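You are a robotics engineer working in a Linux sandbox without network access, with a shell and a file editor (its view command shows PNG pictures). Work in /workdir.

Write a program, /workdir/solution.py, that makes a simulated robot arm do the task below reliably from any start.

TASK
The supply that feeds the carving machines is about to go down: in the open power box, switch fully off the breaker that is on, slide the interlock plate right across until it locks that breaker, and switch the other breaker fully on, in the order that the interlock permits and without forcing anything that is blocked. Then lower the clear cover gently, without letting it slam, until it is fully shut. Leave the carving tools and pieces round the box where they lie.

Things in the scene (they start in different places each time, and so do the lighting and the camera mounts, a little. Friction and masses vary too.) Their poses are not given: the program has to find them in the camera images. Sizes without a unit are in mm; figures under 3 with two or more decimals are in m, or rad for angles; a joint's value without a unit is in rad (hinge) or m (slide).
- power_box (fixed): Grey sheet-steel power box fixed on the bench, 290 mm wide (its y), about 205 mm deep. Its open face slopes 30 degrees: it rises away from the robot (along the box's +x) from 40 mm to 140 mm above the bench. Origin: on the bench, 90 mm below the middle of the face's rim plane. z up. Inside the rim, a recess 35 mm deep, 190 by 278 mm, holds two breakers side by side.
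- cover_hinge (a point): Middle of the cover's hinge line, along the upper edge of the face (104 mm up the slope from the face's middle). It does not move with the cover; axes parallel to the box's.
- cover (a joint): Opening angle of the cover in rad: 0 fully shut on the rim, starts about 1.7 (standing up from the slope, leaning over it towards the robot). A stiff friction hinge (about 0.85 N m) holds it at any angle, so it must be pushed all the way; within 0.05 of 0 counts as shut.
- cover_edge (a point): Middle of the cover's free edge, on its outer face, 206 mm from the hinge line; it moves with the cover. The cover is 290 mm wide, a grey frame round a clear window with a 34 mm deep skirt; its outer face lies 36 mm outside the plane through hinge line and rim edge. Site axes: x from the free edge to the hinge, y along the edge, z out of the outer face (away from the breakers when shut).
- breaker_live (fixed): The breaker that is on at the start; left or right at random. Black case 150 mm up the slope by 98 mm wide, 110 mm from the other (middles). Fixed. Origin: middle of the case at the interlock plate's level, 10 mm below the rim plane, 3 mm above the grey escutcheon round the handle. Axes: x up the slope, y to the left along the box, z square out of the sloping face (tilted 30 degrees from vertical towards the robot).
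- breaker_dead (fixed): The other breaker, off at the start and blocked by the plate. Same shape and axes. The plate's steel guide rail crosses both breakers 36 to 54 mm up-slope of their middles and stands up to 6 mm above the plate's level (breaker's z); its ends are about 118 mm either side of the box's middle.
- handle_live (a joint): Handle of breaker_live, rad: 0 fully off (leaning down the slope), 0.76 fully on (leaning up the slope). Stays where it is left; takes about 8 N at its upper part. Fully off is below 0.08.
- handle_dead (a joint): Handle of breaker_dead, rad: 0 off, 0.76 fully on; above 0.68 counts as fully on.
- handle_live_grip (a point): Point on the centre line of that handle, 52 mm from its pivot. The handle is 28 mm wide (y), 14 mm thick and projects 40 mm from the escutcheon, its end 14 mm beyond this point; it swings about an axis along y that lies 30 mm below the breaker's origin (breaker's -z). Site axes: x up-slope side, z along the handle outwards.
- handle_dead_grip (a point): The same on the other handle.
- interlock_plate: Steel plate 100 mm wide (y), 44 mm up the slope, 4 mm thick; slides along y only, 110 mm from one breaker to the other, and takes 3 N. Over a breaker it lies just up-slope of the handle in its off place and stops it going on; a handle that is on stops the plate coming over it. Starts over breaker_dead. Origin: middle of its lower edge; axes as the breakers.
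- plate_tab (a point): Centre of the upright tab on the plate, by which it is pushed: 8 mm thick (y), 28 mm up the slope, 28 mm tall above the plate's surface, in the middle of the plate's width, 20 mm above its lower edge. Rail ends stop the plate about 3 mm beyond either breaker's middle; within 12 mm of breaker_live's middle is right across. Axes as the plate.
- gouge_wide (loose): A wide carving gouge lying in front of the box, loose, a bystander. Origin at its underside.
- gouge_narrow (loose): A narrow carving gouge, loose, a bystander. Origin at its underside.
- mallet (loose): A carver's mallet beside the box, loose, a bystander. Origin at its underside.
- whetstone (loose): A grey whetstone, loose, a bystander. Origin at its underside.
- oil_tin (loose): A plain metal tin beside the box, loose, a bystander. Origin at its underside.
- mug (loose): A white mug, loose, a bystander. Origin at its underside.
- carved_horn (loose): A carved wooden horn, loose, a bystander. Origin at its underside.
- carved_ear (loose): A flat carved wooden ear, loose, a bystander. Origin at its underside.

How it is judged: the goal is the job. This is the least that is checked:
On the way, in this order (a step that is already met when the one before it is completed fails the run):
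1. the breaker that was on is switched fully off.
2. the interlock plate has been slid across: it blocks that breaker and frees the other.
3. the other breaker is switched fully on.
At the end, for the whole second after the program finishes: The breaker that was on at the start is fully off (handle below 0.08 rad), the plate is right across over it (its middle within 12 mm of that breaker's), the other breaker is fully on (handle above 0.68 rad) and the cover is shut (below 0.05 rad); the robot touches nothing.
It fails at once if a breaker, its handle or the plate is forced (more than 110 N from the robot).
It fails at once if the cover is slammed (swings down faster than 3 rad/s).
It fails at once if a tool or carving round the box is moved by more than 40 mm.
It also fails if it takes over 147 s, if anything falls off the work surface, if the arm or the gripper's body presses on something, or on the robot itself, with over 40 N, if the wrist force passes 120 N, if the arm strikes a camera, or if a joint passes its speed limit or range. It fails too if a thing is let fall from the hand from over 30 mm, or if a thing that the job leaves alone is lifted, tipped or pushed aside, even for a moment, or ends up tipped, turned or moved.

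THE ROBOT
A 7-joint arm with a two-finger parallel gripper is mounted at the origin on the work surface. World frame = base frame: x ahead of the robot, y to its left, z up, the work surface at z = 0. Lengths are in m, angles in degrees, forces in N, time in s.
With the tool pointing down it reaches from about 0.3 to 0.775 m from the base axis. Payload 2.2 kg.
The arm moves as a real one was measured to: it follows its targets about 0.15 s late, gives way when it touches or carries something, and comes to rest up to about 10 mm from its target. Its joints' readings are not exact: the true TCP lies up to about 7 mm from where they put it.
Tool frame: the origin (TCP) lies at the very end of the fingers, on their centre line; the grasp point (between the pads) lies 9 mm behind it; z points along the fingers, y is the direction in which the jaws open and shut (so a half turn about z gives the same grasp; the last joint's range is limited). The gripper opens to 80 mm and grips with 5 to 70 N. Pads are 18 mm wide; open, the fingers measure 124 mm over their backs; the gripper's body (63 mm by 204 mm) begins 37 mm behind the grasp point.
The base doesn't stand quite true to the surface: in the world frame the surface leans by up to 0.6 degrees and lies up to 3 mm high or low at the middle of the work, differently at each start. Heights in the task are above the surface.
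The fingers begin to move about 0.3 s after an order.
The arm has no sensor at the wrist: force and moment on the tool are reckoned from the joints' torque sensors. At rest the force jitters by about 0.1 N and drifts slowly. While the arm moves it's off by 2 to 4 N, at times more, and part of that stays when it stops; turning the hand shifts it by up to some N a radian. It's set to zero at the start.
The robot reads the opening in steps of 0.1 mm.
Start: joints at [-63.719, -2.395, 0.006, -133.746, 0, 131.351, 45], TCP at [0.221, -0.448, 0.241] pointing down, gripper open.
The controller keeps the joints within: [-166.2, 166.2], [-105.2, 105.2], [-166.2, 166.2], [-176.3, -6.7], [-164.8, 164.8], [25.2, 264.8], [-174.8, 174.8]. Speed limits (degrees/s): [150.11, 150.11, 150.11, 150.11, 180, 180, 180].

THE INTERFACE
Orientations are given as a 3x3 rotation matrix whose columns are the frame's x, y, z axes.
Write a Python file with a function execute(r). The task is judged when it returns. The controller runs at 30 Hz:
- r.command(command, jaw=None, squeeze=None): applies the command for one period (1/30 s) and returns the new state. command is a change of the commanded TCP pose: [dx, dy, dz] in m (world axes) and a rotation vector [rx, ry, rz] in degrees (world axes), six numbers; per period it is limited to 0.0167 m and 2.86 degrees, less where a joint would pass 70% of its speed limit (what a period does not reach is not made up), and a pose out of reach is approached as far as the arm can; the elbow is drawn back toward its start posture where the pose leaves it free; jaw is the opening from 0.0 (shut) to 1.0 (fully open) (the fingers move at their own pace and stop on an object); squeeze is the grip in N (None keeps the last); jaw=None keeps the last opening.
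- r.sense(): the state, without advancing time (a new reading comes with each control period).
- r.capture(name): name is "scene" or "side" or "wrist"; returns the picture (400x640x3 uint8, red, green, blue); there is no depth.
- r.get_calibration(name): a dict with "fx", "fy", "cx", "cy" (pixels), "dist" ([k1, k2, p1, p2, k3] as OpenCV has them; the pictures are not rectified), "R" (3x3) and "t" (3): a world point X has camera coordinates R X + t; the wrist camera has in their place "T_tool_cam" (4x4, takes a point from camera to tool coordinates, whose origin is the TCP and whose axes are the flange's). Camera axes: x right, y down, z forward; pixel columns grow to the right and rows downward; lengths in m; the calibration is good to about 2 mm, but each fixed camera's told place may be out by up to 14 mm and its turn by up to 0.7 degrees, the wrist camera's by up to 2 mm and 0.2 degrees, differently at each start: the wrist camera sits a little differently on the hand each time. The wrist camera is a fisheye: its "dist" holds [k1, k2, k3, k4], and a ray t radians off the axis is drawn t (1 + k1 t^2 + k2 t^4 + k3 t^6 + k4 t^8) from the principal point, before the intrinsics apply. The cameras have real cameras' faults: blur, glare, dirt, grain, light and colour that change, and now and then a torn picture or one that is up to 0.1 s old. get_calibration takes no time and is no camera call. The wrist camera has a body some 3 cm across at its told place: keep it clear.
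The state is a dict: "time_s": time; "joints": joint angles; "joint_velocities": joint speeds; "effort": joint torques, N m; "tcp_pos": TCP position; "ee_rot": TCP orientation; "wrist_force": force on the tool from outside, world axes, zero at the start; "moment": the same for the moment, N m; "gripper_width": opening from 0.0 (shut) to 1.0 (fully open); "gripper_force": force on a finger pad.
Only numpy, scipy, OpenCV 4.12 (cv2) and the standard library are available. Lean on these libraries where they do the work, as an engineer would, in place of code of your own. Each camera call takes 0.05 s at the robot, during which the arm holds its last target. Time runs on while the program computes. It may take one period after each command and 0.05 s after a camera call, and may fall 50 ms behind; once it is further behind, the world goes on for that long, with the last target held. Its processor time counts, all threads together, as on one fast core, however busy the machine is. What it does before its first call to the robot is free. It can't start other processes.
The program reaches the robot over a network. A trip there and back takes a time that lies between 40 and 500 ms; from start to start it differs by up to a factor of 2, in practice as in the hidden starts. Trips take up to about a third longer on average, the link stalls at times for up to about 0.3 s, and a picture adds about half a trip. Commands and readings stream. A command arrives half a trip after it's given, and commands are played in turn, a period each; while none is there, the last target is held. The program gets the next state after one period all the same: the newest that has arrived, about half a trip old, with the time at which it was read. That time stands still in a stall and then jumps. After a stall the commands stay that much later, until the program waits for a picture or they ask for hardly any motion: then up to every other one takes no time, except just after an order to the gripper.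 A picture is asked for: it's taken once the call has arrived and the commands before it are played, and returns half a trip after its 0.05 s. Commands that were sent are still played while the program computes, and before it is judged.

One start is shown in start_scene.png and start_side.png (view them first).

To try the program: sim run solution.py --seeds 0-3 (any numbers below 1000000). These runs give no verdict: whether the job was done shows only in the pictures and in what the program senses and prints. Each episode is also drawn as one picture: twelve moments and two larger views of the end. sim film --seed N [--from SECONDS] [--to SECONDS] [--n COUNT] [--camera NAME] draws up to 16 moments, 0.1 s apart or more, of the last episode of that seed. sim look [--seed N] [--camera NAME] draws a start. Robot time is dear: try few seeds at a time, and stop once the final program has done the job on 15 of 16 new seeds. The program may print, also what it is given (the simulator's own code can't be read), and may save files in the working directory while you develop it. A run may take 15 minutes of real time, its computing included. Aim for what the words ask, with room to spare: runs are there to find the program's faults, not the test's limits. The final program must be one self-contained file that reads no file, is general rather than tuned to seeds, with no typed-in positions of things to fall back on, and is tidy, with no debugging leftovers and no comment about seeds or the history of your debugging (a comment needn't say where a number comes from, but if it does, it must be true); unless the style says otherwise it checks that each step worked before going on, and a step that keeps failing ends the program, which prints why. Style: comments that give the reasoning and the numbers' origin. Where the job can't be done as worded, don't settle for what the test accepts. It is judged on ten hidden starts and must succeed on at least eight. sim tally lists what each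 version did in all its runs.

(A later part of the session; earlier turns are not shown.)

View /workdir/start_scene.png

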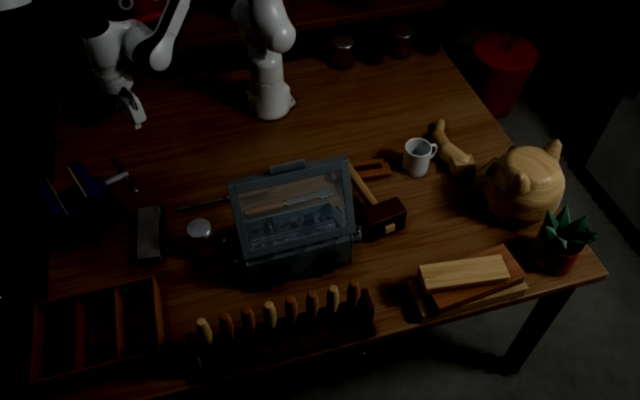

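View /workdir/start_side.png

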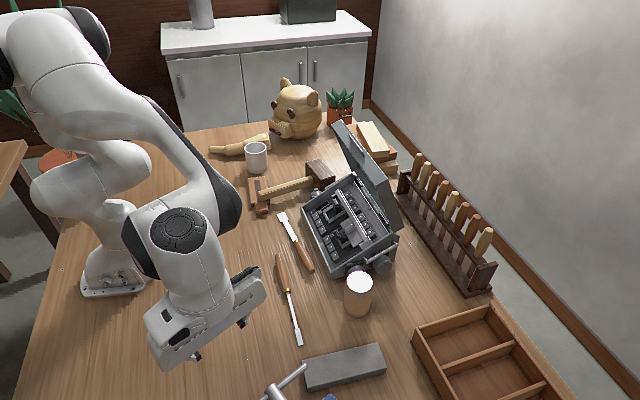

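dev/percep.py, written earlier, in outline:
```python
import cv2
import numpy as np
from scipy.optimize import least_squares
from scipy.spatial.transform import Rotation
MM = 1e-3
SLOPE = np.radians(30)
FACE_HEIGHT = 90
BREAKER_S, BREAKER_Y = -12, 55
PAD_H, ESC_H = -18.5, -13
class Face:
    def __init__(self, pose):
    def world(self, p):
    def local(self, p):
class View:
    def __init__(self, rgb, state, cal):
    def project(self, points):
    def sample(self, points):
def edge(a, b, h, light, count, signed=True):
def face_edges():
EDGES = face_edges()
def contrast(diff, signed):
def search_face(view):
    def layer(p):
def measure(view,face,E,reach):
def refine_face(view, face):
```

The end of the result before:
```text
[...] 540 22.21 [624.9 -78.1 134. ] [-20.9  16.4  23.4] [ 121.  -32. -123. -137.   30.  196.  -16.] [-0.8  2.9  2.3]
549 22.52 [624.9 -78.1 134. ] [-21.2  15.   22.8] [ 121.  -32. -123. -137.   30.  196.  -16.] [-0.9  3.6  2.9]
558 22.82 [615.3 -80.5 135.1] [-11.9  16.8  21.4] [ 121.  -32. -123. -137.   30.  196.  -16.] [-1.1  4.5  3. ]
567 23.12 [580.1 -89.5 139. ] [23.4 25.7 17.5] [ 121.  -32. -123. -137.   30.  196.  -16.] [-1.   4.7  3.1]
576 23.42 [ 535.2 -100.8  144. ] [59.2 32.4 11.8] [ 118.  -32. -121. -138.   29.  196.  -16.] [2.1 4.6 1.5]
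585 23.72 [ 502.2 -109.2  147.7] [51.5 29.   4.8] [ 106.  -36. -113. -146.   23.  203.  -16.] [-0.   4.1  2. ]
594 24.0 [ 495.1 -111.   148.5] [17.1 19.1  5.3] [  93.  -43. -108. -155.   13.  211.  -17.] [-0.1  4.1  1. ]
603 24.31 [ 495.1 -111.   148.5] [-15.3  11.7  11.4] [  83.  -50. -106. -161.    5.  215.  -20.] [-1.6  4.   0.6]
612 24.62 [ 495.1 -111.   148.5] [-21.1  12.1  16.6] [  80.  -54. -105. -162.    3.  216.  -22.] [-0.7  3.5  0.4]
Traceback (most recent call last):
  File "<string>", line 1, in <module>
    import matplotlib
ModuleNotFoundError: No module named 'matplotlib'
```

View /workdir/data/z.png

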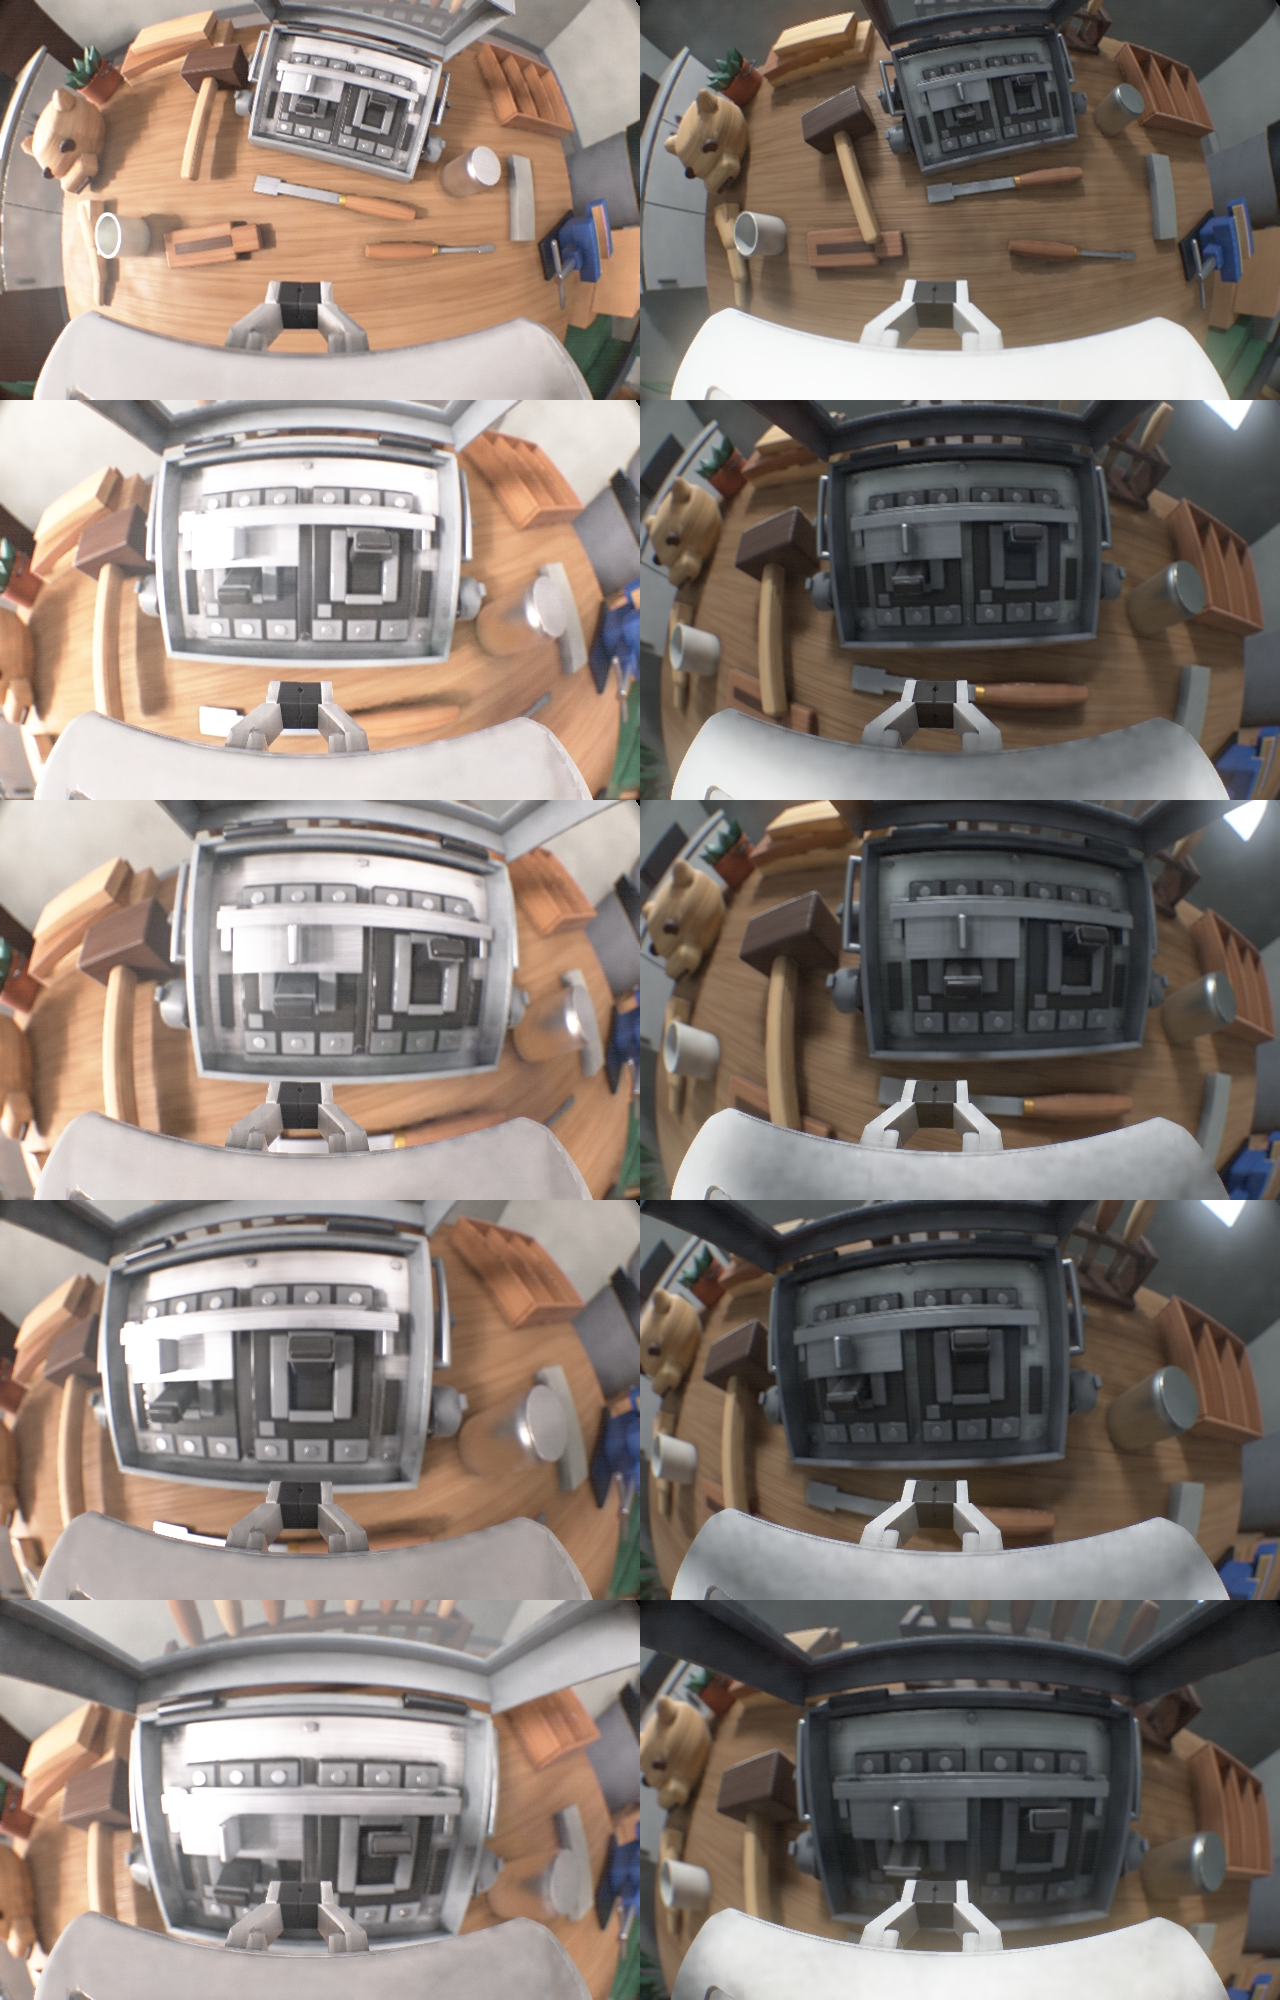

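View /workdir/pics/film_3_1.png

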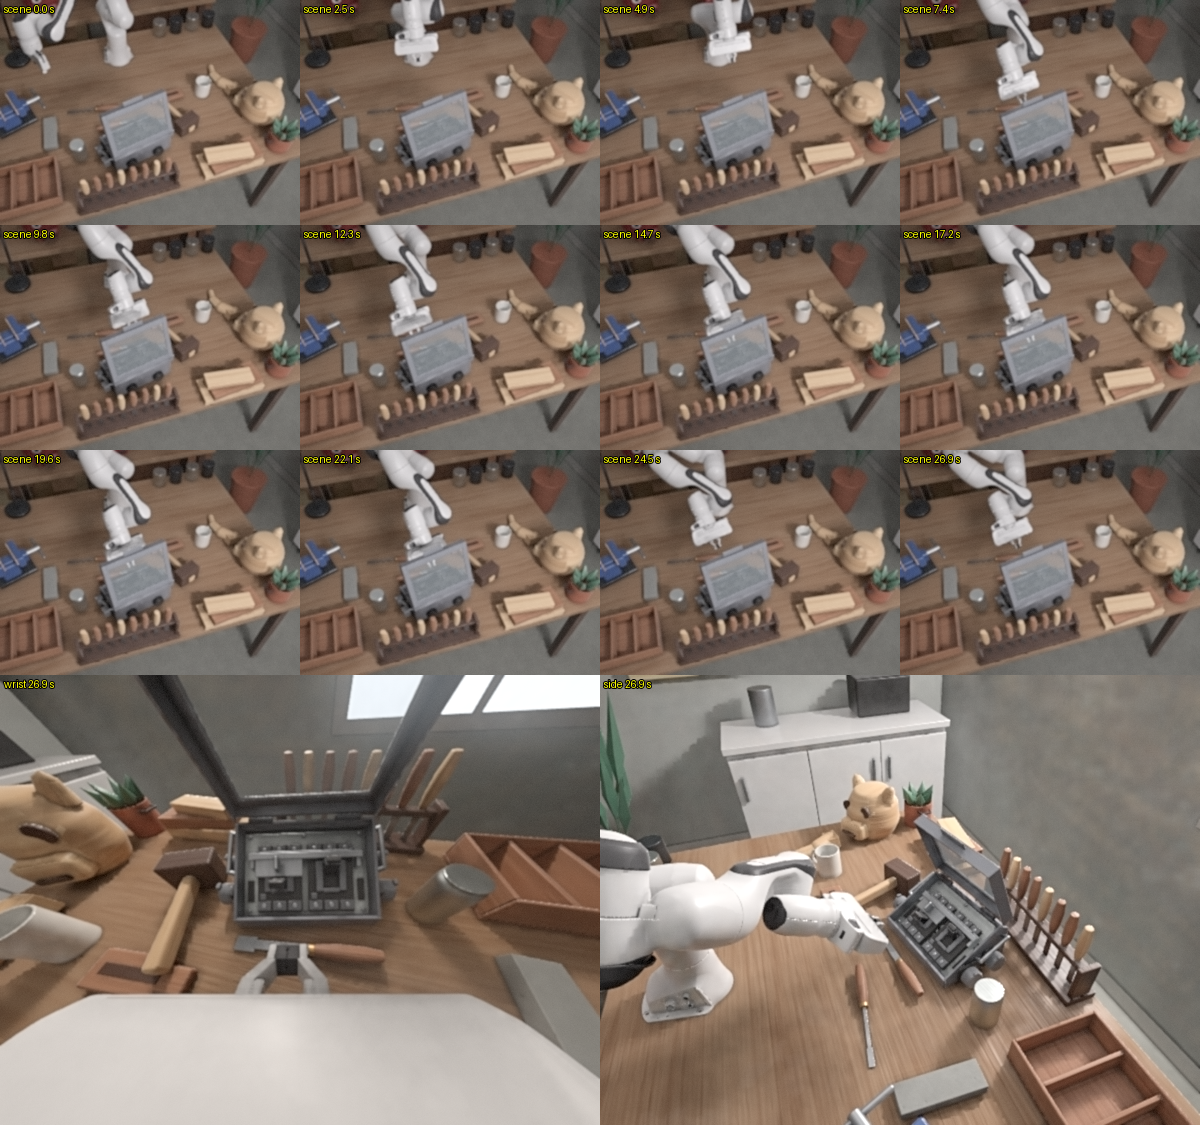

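```bash
cd /workdir; cat > dev/v4.py <<'E'
import sys;sys.path.insert(0,'dev')
from percep import *
import pickle,glob,time
np.set_printoptions(precision=2,suppress=True,linewidth=150)
rows=[]
for fn,i in [('data/log_921489286.pkl',3),('data/log_921489181.pkl',2)]:
    L=pickle.load(open(fn,'rb'))
    v=View(*L['pics'][0][1:],L['cal']);f,_=search_face(v);f,_=refine_face(v,f)
    v=View(*L['pics'][i][1:],L['cal']);f,_=refine_face(v,f);f,_=refine_face(v,f)
    k=4
    s,y=np.meshgrid(np.arange(112,-112,-1/k),np.arange(160,-160,-1/k),indexing='ij')
    m=v.project(f.world(np.stack([s,y,0*s-13],-1))).astype('f4'); w=cv2.remap(L['pics'][i][1],m[...,0],m[...,1],cv2.INTER_CUBIC)
    if w.mean()<90: w=cv2.convertScaleAbs(w,alpha=2)
    C=f.local(v.T[:3,3]);print(C)
    for e in EDGES:
        p=C+(e[:3]-C)*(C[2]+13)/(C[2]-e[2]); cv2.circle(w,(int((160-p[1])*k),int((112-p[0])*k)),2,(255,0,0),-1)
    rows.append(w)
cv2.imwrite('data/z.png',np.vstack(rows)[:,:,::-1])
E
python3 dev/v4.py
```

View /workdir/data/z.png

```text
[  6.88 -64.84 171.2 ]
[ -4.43  55.82 206.49]
```

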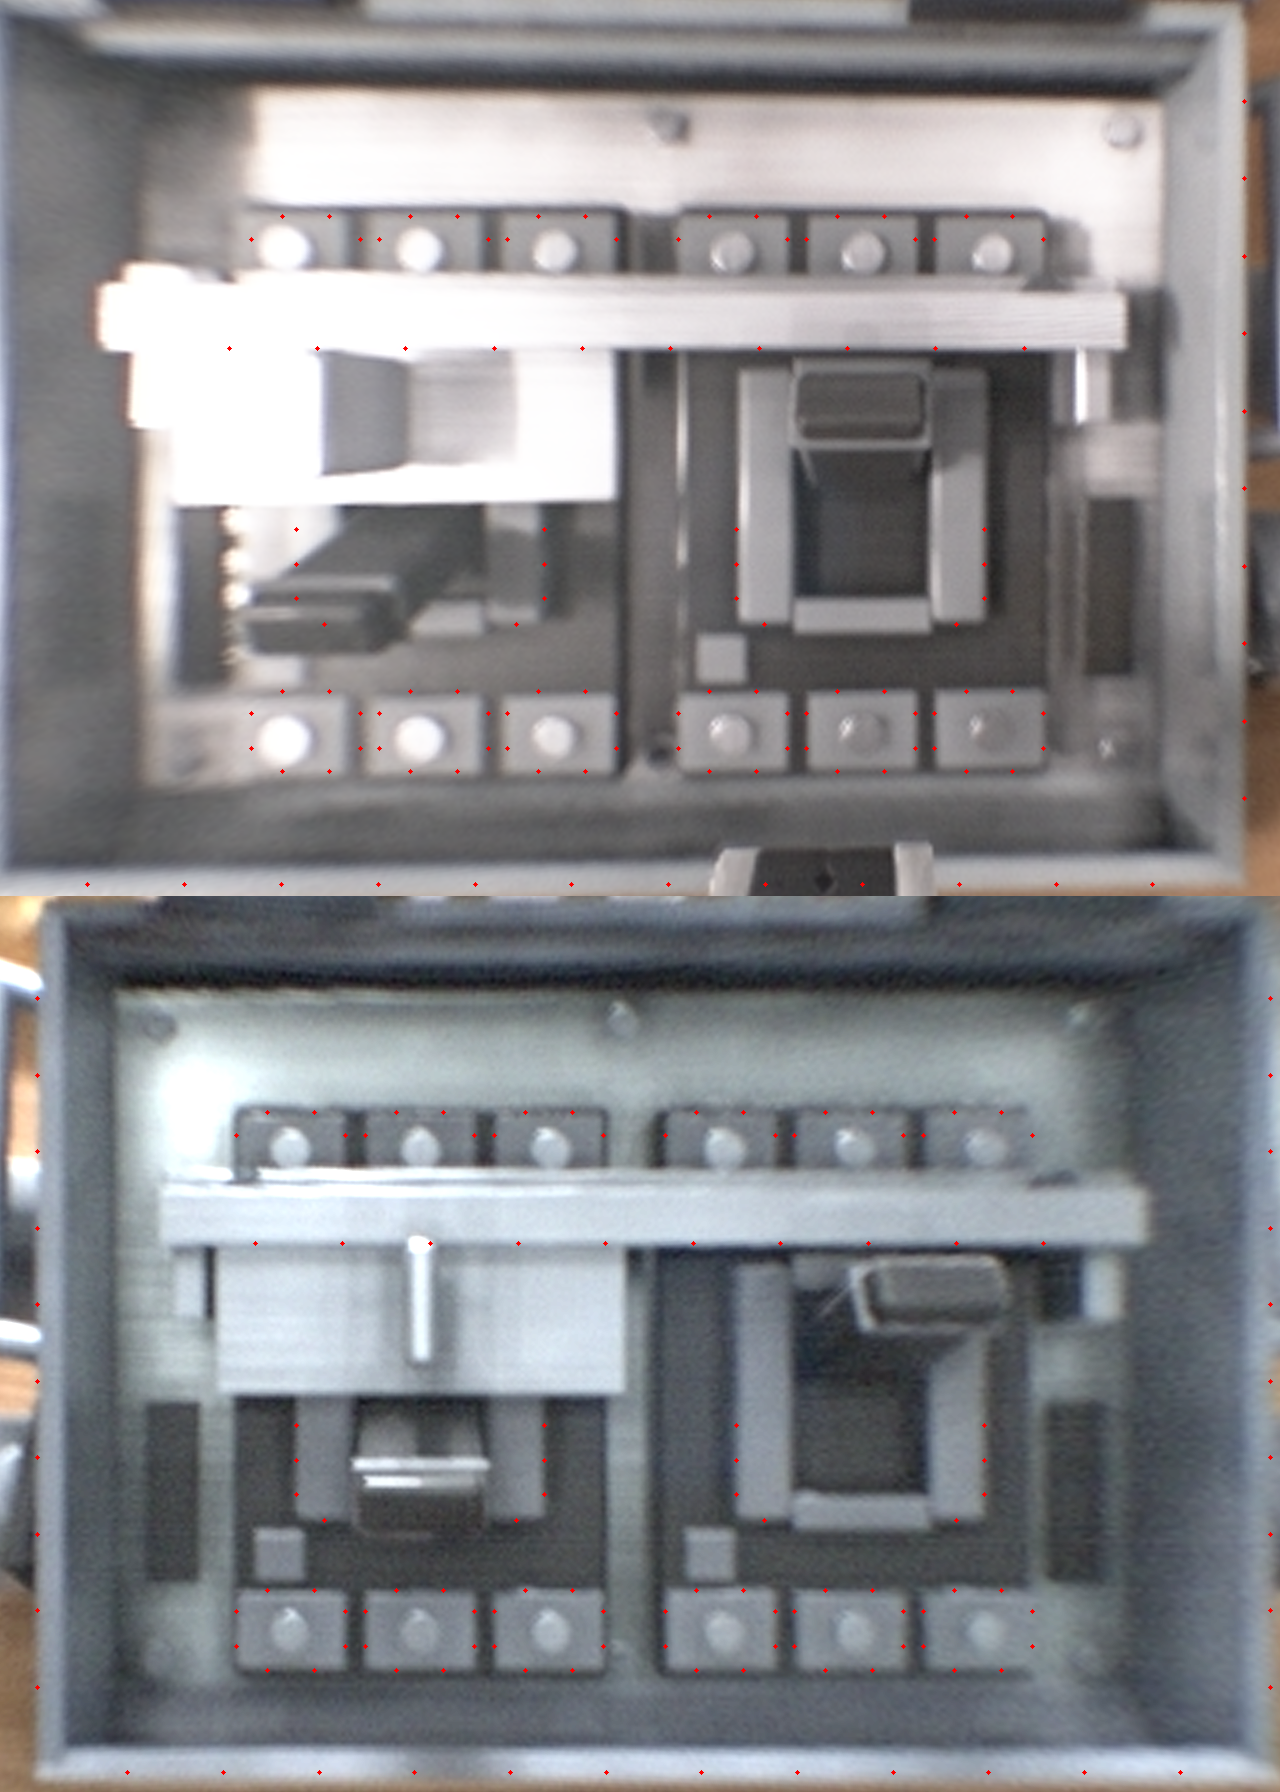

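```bash
cd /workdir; cat > dev/ba.py <<'E'
import sys;sys.path.insert(0,'dev')
import percep
from percep import *
import pickle,glob,time
np.set_printoptions(precision=2,suppress=True,linewidth=150)
names='pad_h pad_hw pitch pad_in pad_low pad_top esc_hw esc_low rim_y rim_s esc_in rail_h'.split()
def model(m):
    ph,hw,pitch,pin,plow,ptop,ehw,elow,ry,rs,ein,rh=m
    rows=[]
    for side in (-1, 1):
        y0 = side * 55
        for y in y0 + np.array([-pitch, 0, pitch]):
            for k in (-1, 1):
                rows += edge((-82, y + hw * k), (-64, y + hw * k), ph, (0, -k), 2)
                rows += edge((48, y + hw * k), (59, y + hw * k), ph, (0, -k), 1)
            rows += edge((pin, y - 12), (pin, y + 12), ph, (-1, 0), 2)
            rows += edge((plow, y - 12), (plow, y + 12), ph, (1, 0), 2)
            rows += edge((ptop, y - 12), (ptop, y + 12), ph, (-1, 0), 2)
        for k in (-1, 1):
            rows += edge((-42, y0 + ehw * k), (-16, y0 + ehw * k), -13, (0, -k), 3)
            rows += edge((elow, y0 + 19 * k), (elow, y0 + 29 * k), -13, (1, 0), 1)
        rows += edge((-90, side * ry), (90, side * ry), 0, (0, -side), 10, False)
    rows += edge((rs, -135), (rs, 135), 0, (1, 0), 12, False)
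    rows += edge((24, -105), (24, 105), -4, (1, 0), 10, False)
    return np.array(rows,float)
m=np.array([-15.5,13.5,32.5,-62.5,-83,59,31,-44,145,-101,17,-4])
V=[];F=[]
percep.EDGES=model(m)
for fn in ['data/log_921489286.pkl','data/log_921489181.pkl']:
    L=pickle.load(open(fn,'rb'))
    for i,p in enumerate(L['pics']):
        v=View(*p[1:],L['cal'])
        if i==0: f,_=search_face(v)
        f,_=refine_face(v,f);f,q=refine_face(v,f);V.append(v);F.append(f)
for it in range(3):
    E=model(m);obs=[]
    for v,f in zip(V,F):
        off,found=measure(v,f,E,2.5);p,n=E[found,:3],E[found,3:6]
        seen=v.project(f.world(p+off[found,None]*n))
        t = v.project(f.world(p + np.cross(n, [0, 0, 1]))) - v.project(f.world(p))
        obs.append((found,seen,t[:, ::-1] * [1, -1] / np.linalg.norm(t, axis=1, keepdims=True)))
    def res(x):
        E=model(x[:12]);o=[]
        for k,(v,(fo,seen,ac)) in enumerate(zip(V,obs)):
            o.append(((v.project(Face(x[12+6*k:18+6*k]).world(E[fo,:3]))-seen)*ac).sum(1))
        return np.r_[np.concatenate(o),.01*(x[:12]-m)]
    o=least_squares(res,np.r_[m,np.concatenate([f.pose for f in F])],loss='soft_l1',f_scale=.4,x_scale=np.r_[np.ones(12),np.ones(6*len(F))*.002],max_nfev=25)
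    m=o.x[:12];F=[Face(p) for p in o.x[12:].reshape(-1,6)]
    print(dict(zip(names,m.round(2).tolist())),np.median(abs(o.fun)))
percep.EDGES=model(m)
for v,f in zip(V,F): g,q=refine_face(v,f);print(g.pose*1e3,round(q,2))
E
python3 dev/ba.py
cat > dev/kin.py <<'E'
import numpy as np
from scipy.spatial.transform import Rotation as Ro
A=[0,0,0,.0825,-.0825,0,.088];D=[.333,0,.316,0,.384,0,0];AL=np.radians([0,-90,90,90,-90,90,90])
Q0=np.radians([-63.719,-2.395,0.006,-133.746,0,131.351,45])
VL=np.radians([150,150,150,150,180,180,180])*.7/30
LO=np.radians([-166.2,-105.2,-166.2,-176.3,-164.8,25.2,-174.8]);HI=np.radians([166.2,105.2,166.2,-6.7,164.8,264.8,174.8])
def fk(q,frames=False):
    T=np.eye(4);Ts=[]
    for a,d,al,t in zip(A,D,AL,q):
        ca,sa,c,s=np.cos(al),np.sin(al),np.cos(t),np.sin(t)
        T=T@np.array([[c,-s,0,a],[s*ca,c*ca,-sa,-d*sa],[s*sa,c*sa,ca,d*ca],[0,0,0,1]]);Ts.append(T)
    c=np.sqrt(.5);T=T@np.array([[c,c,0,0],[-c,c,0,0],[0,0,1,.107+.1124],[0,0,0,1]])
    J=np.array([np.r_[np.cross(t[:3,2],T[:3,3]-t[:3,3]),t[:3,2]] for t in Ts]).T
    return (T,J,Ts) if frames else (T,J)
def step(q,c,W,k):
    T,J=fk(q);p=T[:3,3]+c[:3];R=Ro.from_rotvec(c[3:],degrees=True).as_matrix()@T[:3,:3]
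    q1=q.copy()
    for i in range(3):
        T,J=fk(q1);e=np.r_[p-T[:3,3],Ro.from_matrix(R@T[:3,:3].T).as_rotvec()]
        Jp=J.T@np.linalg.inv(J@J.T+1e-5*np.eye(6))
        q1=q1+Jp@e
        if i==0: q1=q1+(np.eye(7)-np.linalg.pinv(J)@J)@(k*W*(Q0-q1))
        q1=np.clip(q1,LO,HI)
    d=q1-q;s=np.max(abs(d)/VL)
    return q+d/max(s,1),s*.7
if __name__=='__main__':
    import pickle
    np.set_printoptions(precision=0,suppress=True,linewidth=150)
    print(fk(Q0)[0][:3,3]*1e3)
    for W,k in [([0,0,1,0,0,0,0],.02),([1,1,1,1,1,1,1],.01),([0,1,1,1,1,1,0],.02),([0,0,1,0,1,0,0],.02),([0,0,1,0,0,0,0],0)]:
      print(W,k)
      for fn in ['data/log_921489286.pkl','data/log_921489181.pkl']:
        L=pickle.load(open(fn,'rb'));q=Q0.copy()
        for i,(c,s) in enumerate(L['states']):
            q,_=step(q,c,np.array(W),k)
            if i in (98,188,345,540,len(L['states'])-1): print(i,np.degrees(q),np.array(s['joints']))
E
python3 dev/kin.py
```

```text
{'pad_h': -17.01, 'pad_hw': 13.88, 'pitch': 32.82, 'pad_in': -63.0, 'pad_low': -82.78, 'pad_top': 58.53, 'esc_hw': 30.93, 'esc_low': -43.97, 'rim_y': 145.23, 'rim_s': -102.39, 'esc_in': 17.0, 'rail_h': -4.0} 0.26895815140216917
{'pad_h': -17.73, 'pad_hw': 13.87, 'pitch': 32.83, 'pad_in': -62.96, 'pad_low': -82.7, 'pad_top': 58.58, 'esc_hw': 30.88, 'esc_low': -43.83, 'rim_y': 145.2, 'rim_s': -102.79, 'esc_in': 17.0, 'rail_h': -4.0} 0.25774206826515955
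{'pad_h': -18.06, 'pad_hw': 13.88, 'pitch': 32.88, 'pad_in': -62.97, 'pad_low': -82.67, 'pad_top': 58.54, 'esc_hw': 30.9, 'esc_low': -43.7, 'rim_y': 145.34, 'rim_s': -102.96, 'esc_in': 17.0, 'rail_h': -4.0} 0.23919374890840217
[ 640.39  -54.53 -253.88    4.59    6.48  -13.74] 0.98
[ 643.03  -51.65 -253.18    5.4   -12.54   -9.56] 0.95
[ 644.14  -51.42 -253.15    5.46   -3.46   -6.29] 0.93
[ 638.49  -50.51 -251.27    3.06   -4.54   -3.99] 0.88
[ 639.59  -54.09 -248.07    5.03  -15.45  -12.35] 0.68
[ 642.91  -46.79 -260.67   -1.4    14.05  -62.42] 0.65
[652.12 -71.38 251.2    1.66  19.55 -25.49] 0.88
[650.92 -71.52 256.11   2.18  -3.35 -24.53] 0.88
[652.62 -70.55 254.11   3.4    1.64 -22.58] 0.82
[649.39 -72.76 255.93   0.6    4.71 -26.07] 0.88
[651.59 -73.86 256.67   2.8   -4.88 -31.83] 0.72
[651.67 -71.29 251.38   3.4    7.19 -27.12] 0.84
[ 221. -448.  241.]
[0, 0, 1, 0, 0, 0, 0] 0.02
98 [ -11.  -41.   15. -168.   23.  160.   29.] [ -11.  -41.   15. -168.   22.  157.   31.]
188 [ -20.   19.   30. -147.   43.  213.   18.] [  -8.   18.   16. -148.   38.  211.   25.]
345 [   1.   25.    4. -134.   36.  204.   24.] [  12.   25.  -11. -137.   18.  203.   43.]
540 [   2.   25.    2. -134.   33.  204.   27.] [  17.   26.  -16. -137.   15.  202.   47.]
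611 [   2.   26.    6. -159.   22.  246.   44.] [  21.   26.  -13. -160.   18.  241.   53.]
98 [ -11.  -41.   15. -168.   23.  160.   29.] [ -11.  -41.   15. -168.   22.  157.   31.]
188 [  97.  -31. -103. -149.   33.  198.  -22.] [  96.  -26. -104. -151.   25.  195.  -11.]
345 [ 112.  -56. -102. -123.   75.  213.  -74.] [ 120.  -33. -122. -136.   30.  196.  -17.]
540 [ 116. -105.  -72. -115.   54.  260. -107.] [ 121.  -32. -123. -137.   30.  196.  -16.]
615 [  87. -105.  -74. -152.   43.  255. -101.] [  80.  -54. -105. -162.    3.  216.  -22.]
[1, 1, 1, 1, 1, 1, 1] 0.01
98 [ -12.  -41.   16. -168.   25.  159.   28.] [ -11.  -41.   15. -168.   22.  157.   31.]
188 [ -22.   19.   32. -147.   44.  214.   17.] [  -8.   18.   16. -148.   38.  211.   25.]
345 [  -0.   25.    5. -134.   37.  204.   23.] [  12.   25.  -11. -137.   18.  203.   43.]
540 [   4.   25.   -0. -135.   31.  203.   29.] [  17.   26.  -16. -137.   15.  202.   47.]
611 [  -5.   27.   14. -159.   23.  247.   41.] [  21.   26.  -13. -160.   18.  241.   53.]
98 [ -12.  -41.   16. -168.   25.  159.   28.] [ -11.  -41.   15. -168.   22.  157.   31.]
188 [  98.  -27. -108. -151.   15.  197.   -4.] [  96.  -26. -104. -151.   25.  195.  -11.]
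345 [ 122.  -30. -127. -137.   18.  195.   -3.] [ 120.  -33. -122. -136.   30.  196.  -17.]
540 [ 122.  -31. -127. -137.   17.  195.   -3.] [ 121.  -32. -123. -137.   30.  196.  -16.]
615 [  82.  -51. -109. -163.   -8.  218.  -12.] [  80.  -54. -105. -162.    3.  216.  -22.]
[0, 1, 1, 1, 1, 1, 0] 0.02
98 [  -7.  -40.   10. -169.   15.  161.   35.] [ -11.  -41.   15. -168.   22.  157.   31.]
188 [ -21.   12.   30. -152.   42.  208.   19.] [  -8.   18.   16. -148.   38.  211.   25.]
345 [  12.   19.  -10. -140.   20.  199.   38.] [  12.   25.  -11. -137.   18.  203.   43.]
540 [  15.   20.  -16. -140.   13.  200.   45.] [  17.   26.  -16. -137.   15.  202.   47.]
611 [  20.   20.  -11. -165.   19.  241.   49.] [  21.   26.  -13. -160.   18.  241.   53.]
98 [  -7.  -40.   10. -169.   15.  161.   35.] [ -11.  -41.   15. -168.   22.  157.   31.]
188 [  99.  -29. -109. -150.   16.  198.   -7.] [  96.  -26. -104. -151.   25.  195.  -11.]
345 [ 121.  -33. -124. -135.   30.  195.  -17.] [ 120.  -33. -122. -136.   30.  196.  -17.]
540 [ 121.  -34. -124. -135.   30.  196.  -17.] [ 121.  -32. -123. -137.   30.  196.  -16.]
615 [  80.  -58. -106. -162.    3.  217.  -26.] [  80.  -54. -105. -162.    3.  216.  -22.]
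[0, 0, 1, 0, 1, 0, 0] 0.02
98 [  -6.  -40.    9. -169.   14.  161.   35.] [ -11.  -41.   15. -168.   22.  157.   31.]
188 [-106.  -13.  103. -158.  -11.  200.   70.] [  -8.   18.   16. -148.   38.  211.   25.]
345 [-134.  -25.  120. -137.  -55.  200.  112.] [  12.   25.  -11. -137.   18.  203.   43.]
540 [-126.  -40.  107. -131.  -70.  212.  135.] [  17.   26.  -16. -137.   15.  202.   47.]
611 [ -96.  -69.   96. -167.  -26.  242.  124.] [  21.   26.  -13. -160.   18.  241.   53.]
98 [  -6.  -40.    9. -169.   14.  161.   35.] [ -11.  -41.   15. -168.   22.  157.   31.]
188 [  99.  -29. -109. -150.   17.  198.   -8.] [  96.  -26. -104. -151.   25.  195.  -11.]
345 [ 121.  -34. -122. -134.   35.  196.  -22.] [ 120.  -33. -122. -136.   30.  196.  -17.]
540 [ 121.  -34. -122. -134.   35.  196.  -22.] [ 121.  -32. -123. -137.   30.  196.  -16.]
615 [  78.  -66. -101. -161.   14.  218.  -39.] [  80.  -54. -105. -162.    3.  216.  -22.]
[0, 0, 1, 0, 0, 0, 0] 0
98 [ -14.  -41.   19. -168.   29.  159.   25.] [ -11.  -41.   15. -168.   22.  157.   31.]
188 [ -23.   21.   33. -146.   44.  215.   16.] [  -8.   18.   16. -148.   38.  211.   25.]
345 [ -15.   29.   24. -130.   51.  208.    5.] [  12.   25.  -11. -137.   18.  203.   43.]
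540 [ -16.   29.   24. -130.   50.  209.    6.] [  17.   26.  -16. -137.   15.  202.   47.]
611 [ -25.   33.   34. -157.   25.  252.   29.] [  21.   26.  -13. -160.   18.  241.   53.]
98 [ -14.  -41.   19. -168.   29.  159.   25.] [ -11.  -41.   15. -168.   22.  157.   31.]
188 [  95.  -32.  -99. -149.   44.  199.  -30.] [  96.  -26. -104. -151.   25.  195.  -11.]
345 [ 119.  -32. -118. -135.   46.  196.  -30.] [ 120.  -33. -122. -136.   30.  196.  -17.]
540 [ 119.  -33. -118. -135.   46.  196.  -30.] [ 121.  -32. -123. -137.   30.  196.  -16.]
615 [  77.  -63.  -99. -163.   14.  218.  -35.] [  80.  -54. -105. -162.    3.  216.  -22.]
```

```bash
cd /workdir; cat > dev/v5.py <<'E'
import numpy as np,cv2,pickle,glob
cal,sc,sd,out=pickle.load(open(glob.glob('data/p0_*.pkl')[0],'rb'))
a=cv2.resize(sd[100:300,280:440,::-1],None,fx=4,fy=4,interpolation=cv2.INTER_CUBIC)
b=cv2.resize(sc[120:320,225:385,::-1],None,fx=4,fy=4,interpolation=cv2.INTER_CUBIC)
L=pickle.load(open('data/log_921489286.pkl','rb'));M=pickle.load(open('data/log_921489181.pkl','rb'))
cv2.imwrite('data/z.png',np.vstack([np.hstack([a,b]),np.hstack([L['pics'][5][1],M['pics'][5][1]])[:,:,::-1]]))
E
python3 dev/v5.py
cat > dev/path.py <<'E'
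import sys;sys.path.insert(0,'dev')
from kin import *
from percep import Face
import itertools
np.set_printoptions(precision=0,suppress=True,linewidth=170)
def tr(t,yaw=0): return Ro.from_euler("ZY", [yaw, -np.radians(t)]).as_matrix() @ np.diag([1., -1, -1])
def cov(f,th,y=0,r=184,o=36):
    return f.world((104-r*np.cos(th)+o*np.sin(th),y,r*np.sin(th)+o*np.cos(th)))
def run(b,W,k,verbose=False):
    f=Face([*b,0,0,0]);yaw=b[2]
    rad=lambda p,t:(p,tr(t,np.arctan2(p[1],p[0])))
    box=lambda x,y,z:np.array([b[0]+x*np.cos(yaw)-y*np.sin(yaw),b[1]+x*np.sin(yaw)+y*np.cos(yaw),z])
    wp=[(np.array([.33,-.2,.33]),tr(15,-.5),.2),(np.array([.42,0,.33]),tr(28),.2),
     (*rad(f.world((-62,0,100)),20),.12),
     (*rad(f.world((-62,0,100)),42),.12),
     (f.world((-62,0,100)),tr(42,yaw),.12)]
    for p in [(-62,55,75),(36,55,45),(36,55,6),(-14,55,6),(-14,55,45),(-62,55,75),(8,-80,45),(8,-80,3),(8,45,3),(8,45,45),(-62,-55,75),(-62,-55,6),(0,-55,6),(-62,-55,75)]:
        wp.append((f.world(p),tr(42,yaw),.08))
    wp+=[(*rad(f.world((-62,0,100)),42),.1),(*rad(f.world((-62,0,100)),15),.1),(*rad(box(-.11,0,.40),15),.15)]
    p=cov(f,1.9,o=45);wp+=[(np.r_[p[:2],.40],tr(12,yaw),.12),(p,tr(12,yaw),.05)]
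    for th in np.linspace(1.8,0,7): wp.append((cov(f,th),tr(12,yaw),.06))
    q=Q0.copy();T,_=fk(q);P,R=T[:3,3],T[:3,:3];out=[]
    for p,Rt,v in wp:
        d=p-P; rv=Ro.from_matrix(Rt@R.T).as_rotvec();n=int(30*max(np.linalg.norm(d)/v,np.linalg.norm(rv)/0.4,0.4));mx=0
        for w in np.r_[np.diff((1-np.cos(np.linspace(0,np.pi,n+1)))/2),np.zeros(10)]:
            q,s=step(q,np.r_[d*w,np.degrees(rv*w)],np.array(W),k);mx=max(mx,s)
        P,R=p,Rt;out.append(np.r_[np.degrees(q),mx*100,np.linalg.norm(fk(q)[0][:3,3]-p)*1e3])
    return np.array(out)
def job(b):
    o=run(b,[0,1,1,1,1,1,0],.02)
    return '%s speed %d at %d err %.0f maxJ1 %d J3 %d J5 %d J4 %d..%d'%(b,o[:,7].max(),o[:,7].argmax(),o[:,8].max(),abs(o[2:,0]).max(),abs(o[:,2]).max(),abs(o[:,4]).max(),o[:,3].min(),o[:,3].max())
if __name__=='__main__':
    print(run((.65,-.07,.25),[0,1,1,1,1,1,0],.02))
    from multiprocessing import Pool
    for l in Pool(4).map(job,list(itertools.product([.57,.62,.68],[-.11,0,.11],[-.3,.3]))): print(l)
E
OMP_NUM_THREADS=1 python3 dev/path.py
```

View /workdir/data/z.png

```text
[[ -39.  -39.    7. -157.    8.  133.   37.   25.    0.]
 [  -9.  -37.   10. -162.   12.  153.   36.   22.    0.]
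 [ -12.   13.    2. -140.   -2.  172.   47.   26.    0.]
 [  -8.   19.   -2. -148.   -1.  209.   46.   35.    0.]
 [ -46.   24.   21. -141.  -53.  204.   58.   45.    0.]
 [ -33.   25.   18. -146.  -31.  209.   44.   25.    0.]
 [ -32.   30.   24. -130.  -24.  197.   42.   13.    0.]
 [ -27.   36.   21. -125.  -19.  199.   37.   14.    0.]
 [ -28.   37.   20. -132.  -19.  205.   35.   12.    0.]
 [ -34.   30.   24. -137.  -21.  204.   37.   15.    0.]
 [ -39.   25.   25. -147.  -25.  208.   37.   14.    0.]
 [ -60.   42.   42. -122.  -28.  187.   25.   14.    0.]
 [ -53.   47.   37. -117.  -22.  189.   19.   15.    0.]
 [ -33.   38.   28. -129.  -10.  201.   24.   13.    0.]
 [ -39.   31.   32. -134.  -13.  199.   28.   14.    0.]
 [ -68.   36.   44. -137.  -28.  195.   23.   19.    0.]
 [ -56.   46.   35. -129.  -22.  199.   17.   17.    0.]
 [ -51.   45.   36. -122.  -17.  193.   17.   10.    0.]
 [ -70.   37.   46. -138.  -21.  195.   16.   17.    0.]
 [ -29.   20.   22. -148.   14.  210.   29.   38.    0.]
 [   5.   13.  -13. -137.    9.  164.   38.   71.    0.]
 [  -1.  -11.   -9. -123.   -2.  127.   47.   20.    0.]
 [  -4.   29.   -1.  -69.    5.  109.   25.   33.    0.]
 [  -5.   29.    1.  -79.    4.  119.   25.    8.    0.]
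 [  -6.   24.    1.  -87.    4.  123.   24.   21.    0.]
 [  -8.   15.    1. -102.    5.  129.   21.   17.    0.]
 [  -9.    9.    1. -115.    6.  135.   19.   14.    0.]
 [ -10.    7.    1. -125.    8.  143.   16.   11.    0.]
 [ -11.    9.    1. -131.   10.  151.   13.    7.    0.]
 [ -13.   15.    3. -133.   11.  158.   11.    7.    0.]
 [ -14.   24.    5. -130.   11.  165.   10.   10.    0.]]
(0.57, -0.11, -0.3) speed 50 at 3 err 0 maxJ1 19 J3 13 J5 24 J4 -162..-91
(0.57, -0.11, 0.3) speed 191 at 20 err 1 maxJ1 94 J3 58 J5 74 J4 -161..-99
(0.57, 0, -0.3) speed 133 at 20 err 0 maxJ1 59 J3 33 J5 50 J4 -163..-95
(0.57, 0, 0.3) speed 233 at 20 err 1 maxJ1 59 J3 34 J5 47 J4 -163..-100
(0.57, 0.11, -0.3) speed 139 at 20 err 1 maxJ1 76 J3 49 J5 99 J4 -161..-95
(0.57, 0.11, 0.3) speed 121 at 3 err 0 maxJ1 19 J3 13 J5 29 J4 -162..-92
(0.62, -0.11, -0.3) speed 40 at 4 err 0 maxJ1 22 J3 17 J5 25 J4 -161..-77
(0.62, -0.11, 0.3) speed 104 at 20 err 0 maxJ1 84 J3 55 J5 77 J4 -161..-81
(0.62, 0, -0.3) speed 45 at 4 err 0 maxJ1 58 J3 37 J5 47 J4 -161..-80
(0.62, 0, 0.3) speed 88 at 20 err 0 maxJ1 59 J3 38 J5 45 J4 -161..-81
(0.62, 0.11, -0.3) speed 69 at 20 err 0 maxJ1 84 J3 55 J5 71 J4 -161..-78
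(0.62, 0.11, 0.3) speed 45 at 3 err 0 maxJ1 22 J3 17 J5 27 J4 -161..-77
(0.68, -0.11, -0.3) speed 42 at 4 err 0 maxJ1 25 J3 22 J5 24 J4 -161..-48
(0.68, -0.11, 0.3) speed 63 at 20 err 0 maxJ1 74 J3 52 J5 50 J4 -161..-51
(0.68, 0, -0.3) speed 42 at 4 err 0 maxJ1 55 J3 40 J5 38 J4 -161..-55
(0.68, 0, 0.3) speed 49 at 20 err 0 maxJ1 55 J3 40 J5 43 J4 -161..-55
(0.68, 0.11, -0.3) speed 44 at 4 err 0 maxJ1 74 J3 52 J5 43 J4 -161..-51
(0.68, 0.11, 0.3) speed 41 at 4 err 0 maxJ1 25 J3 22 J5 22 J4 -161..-48
```

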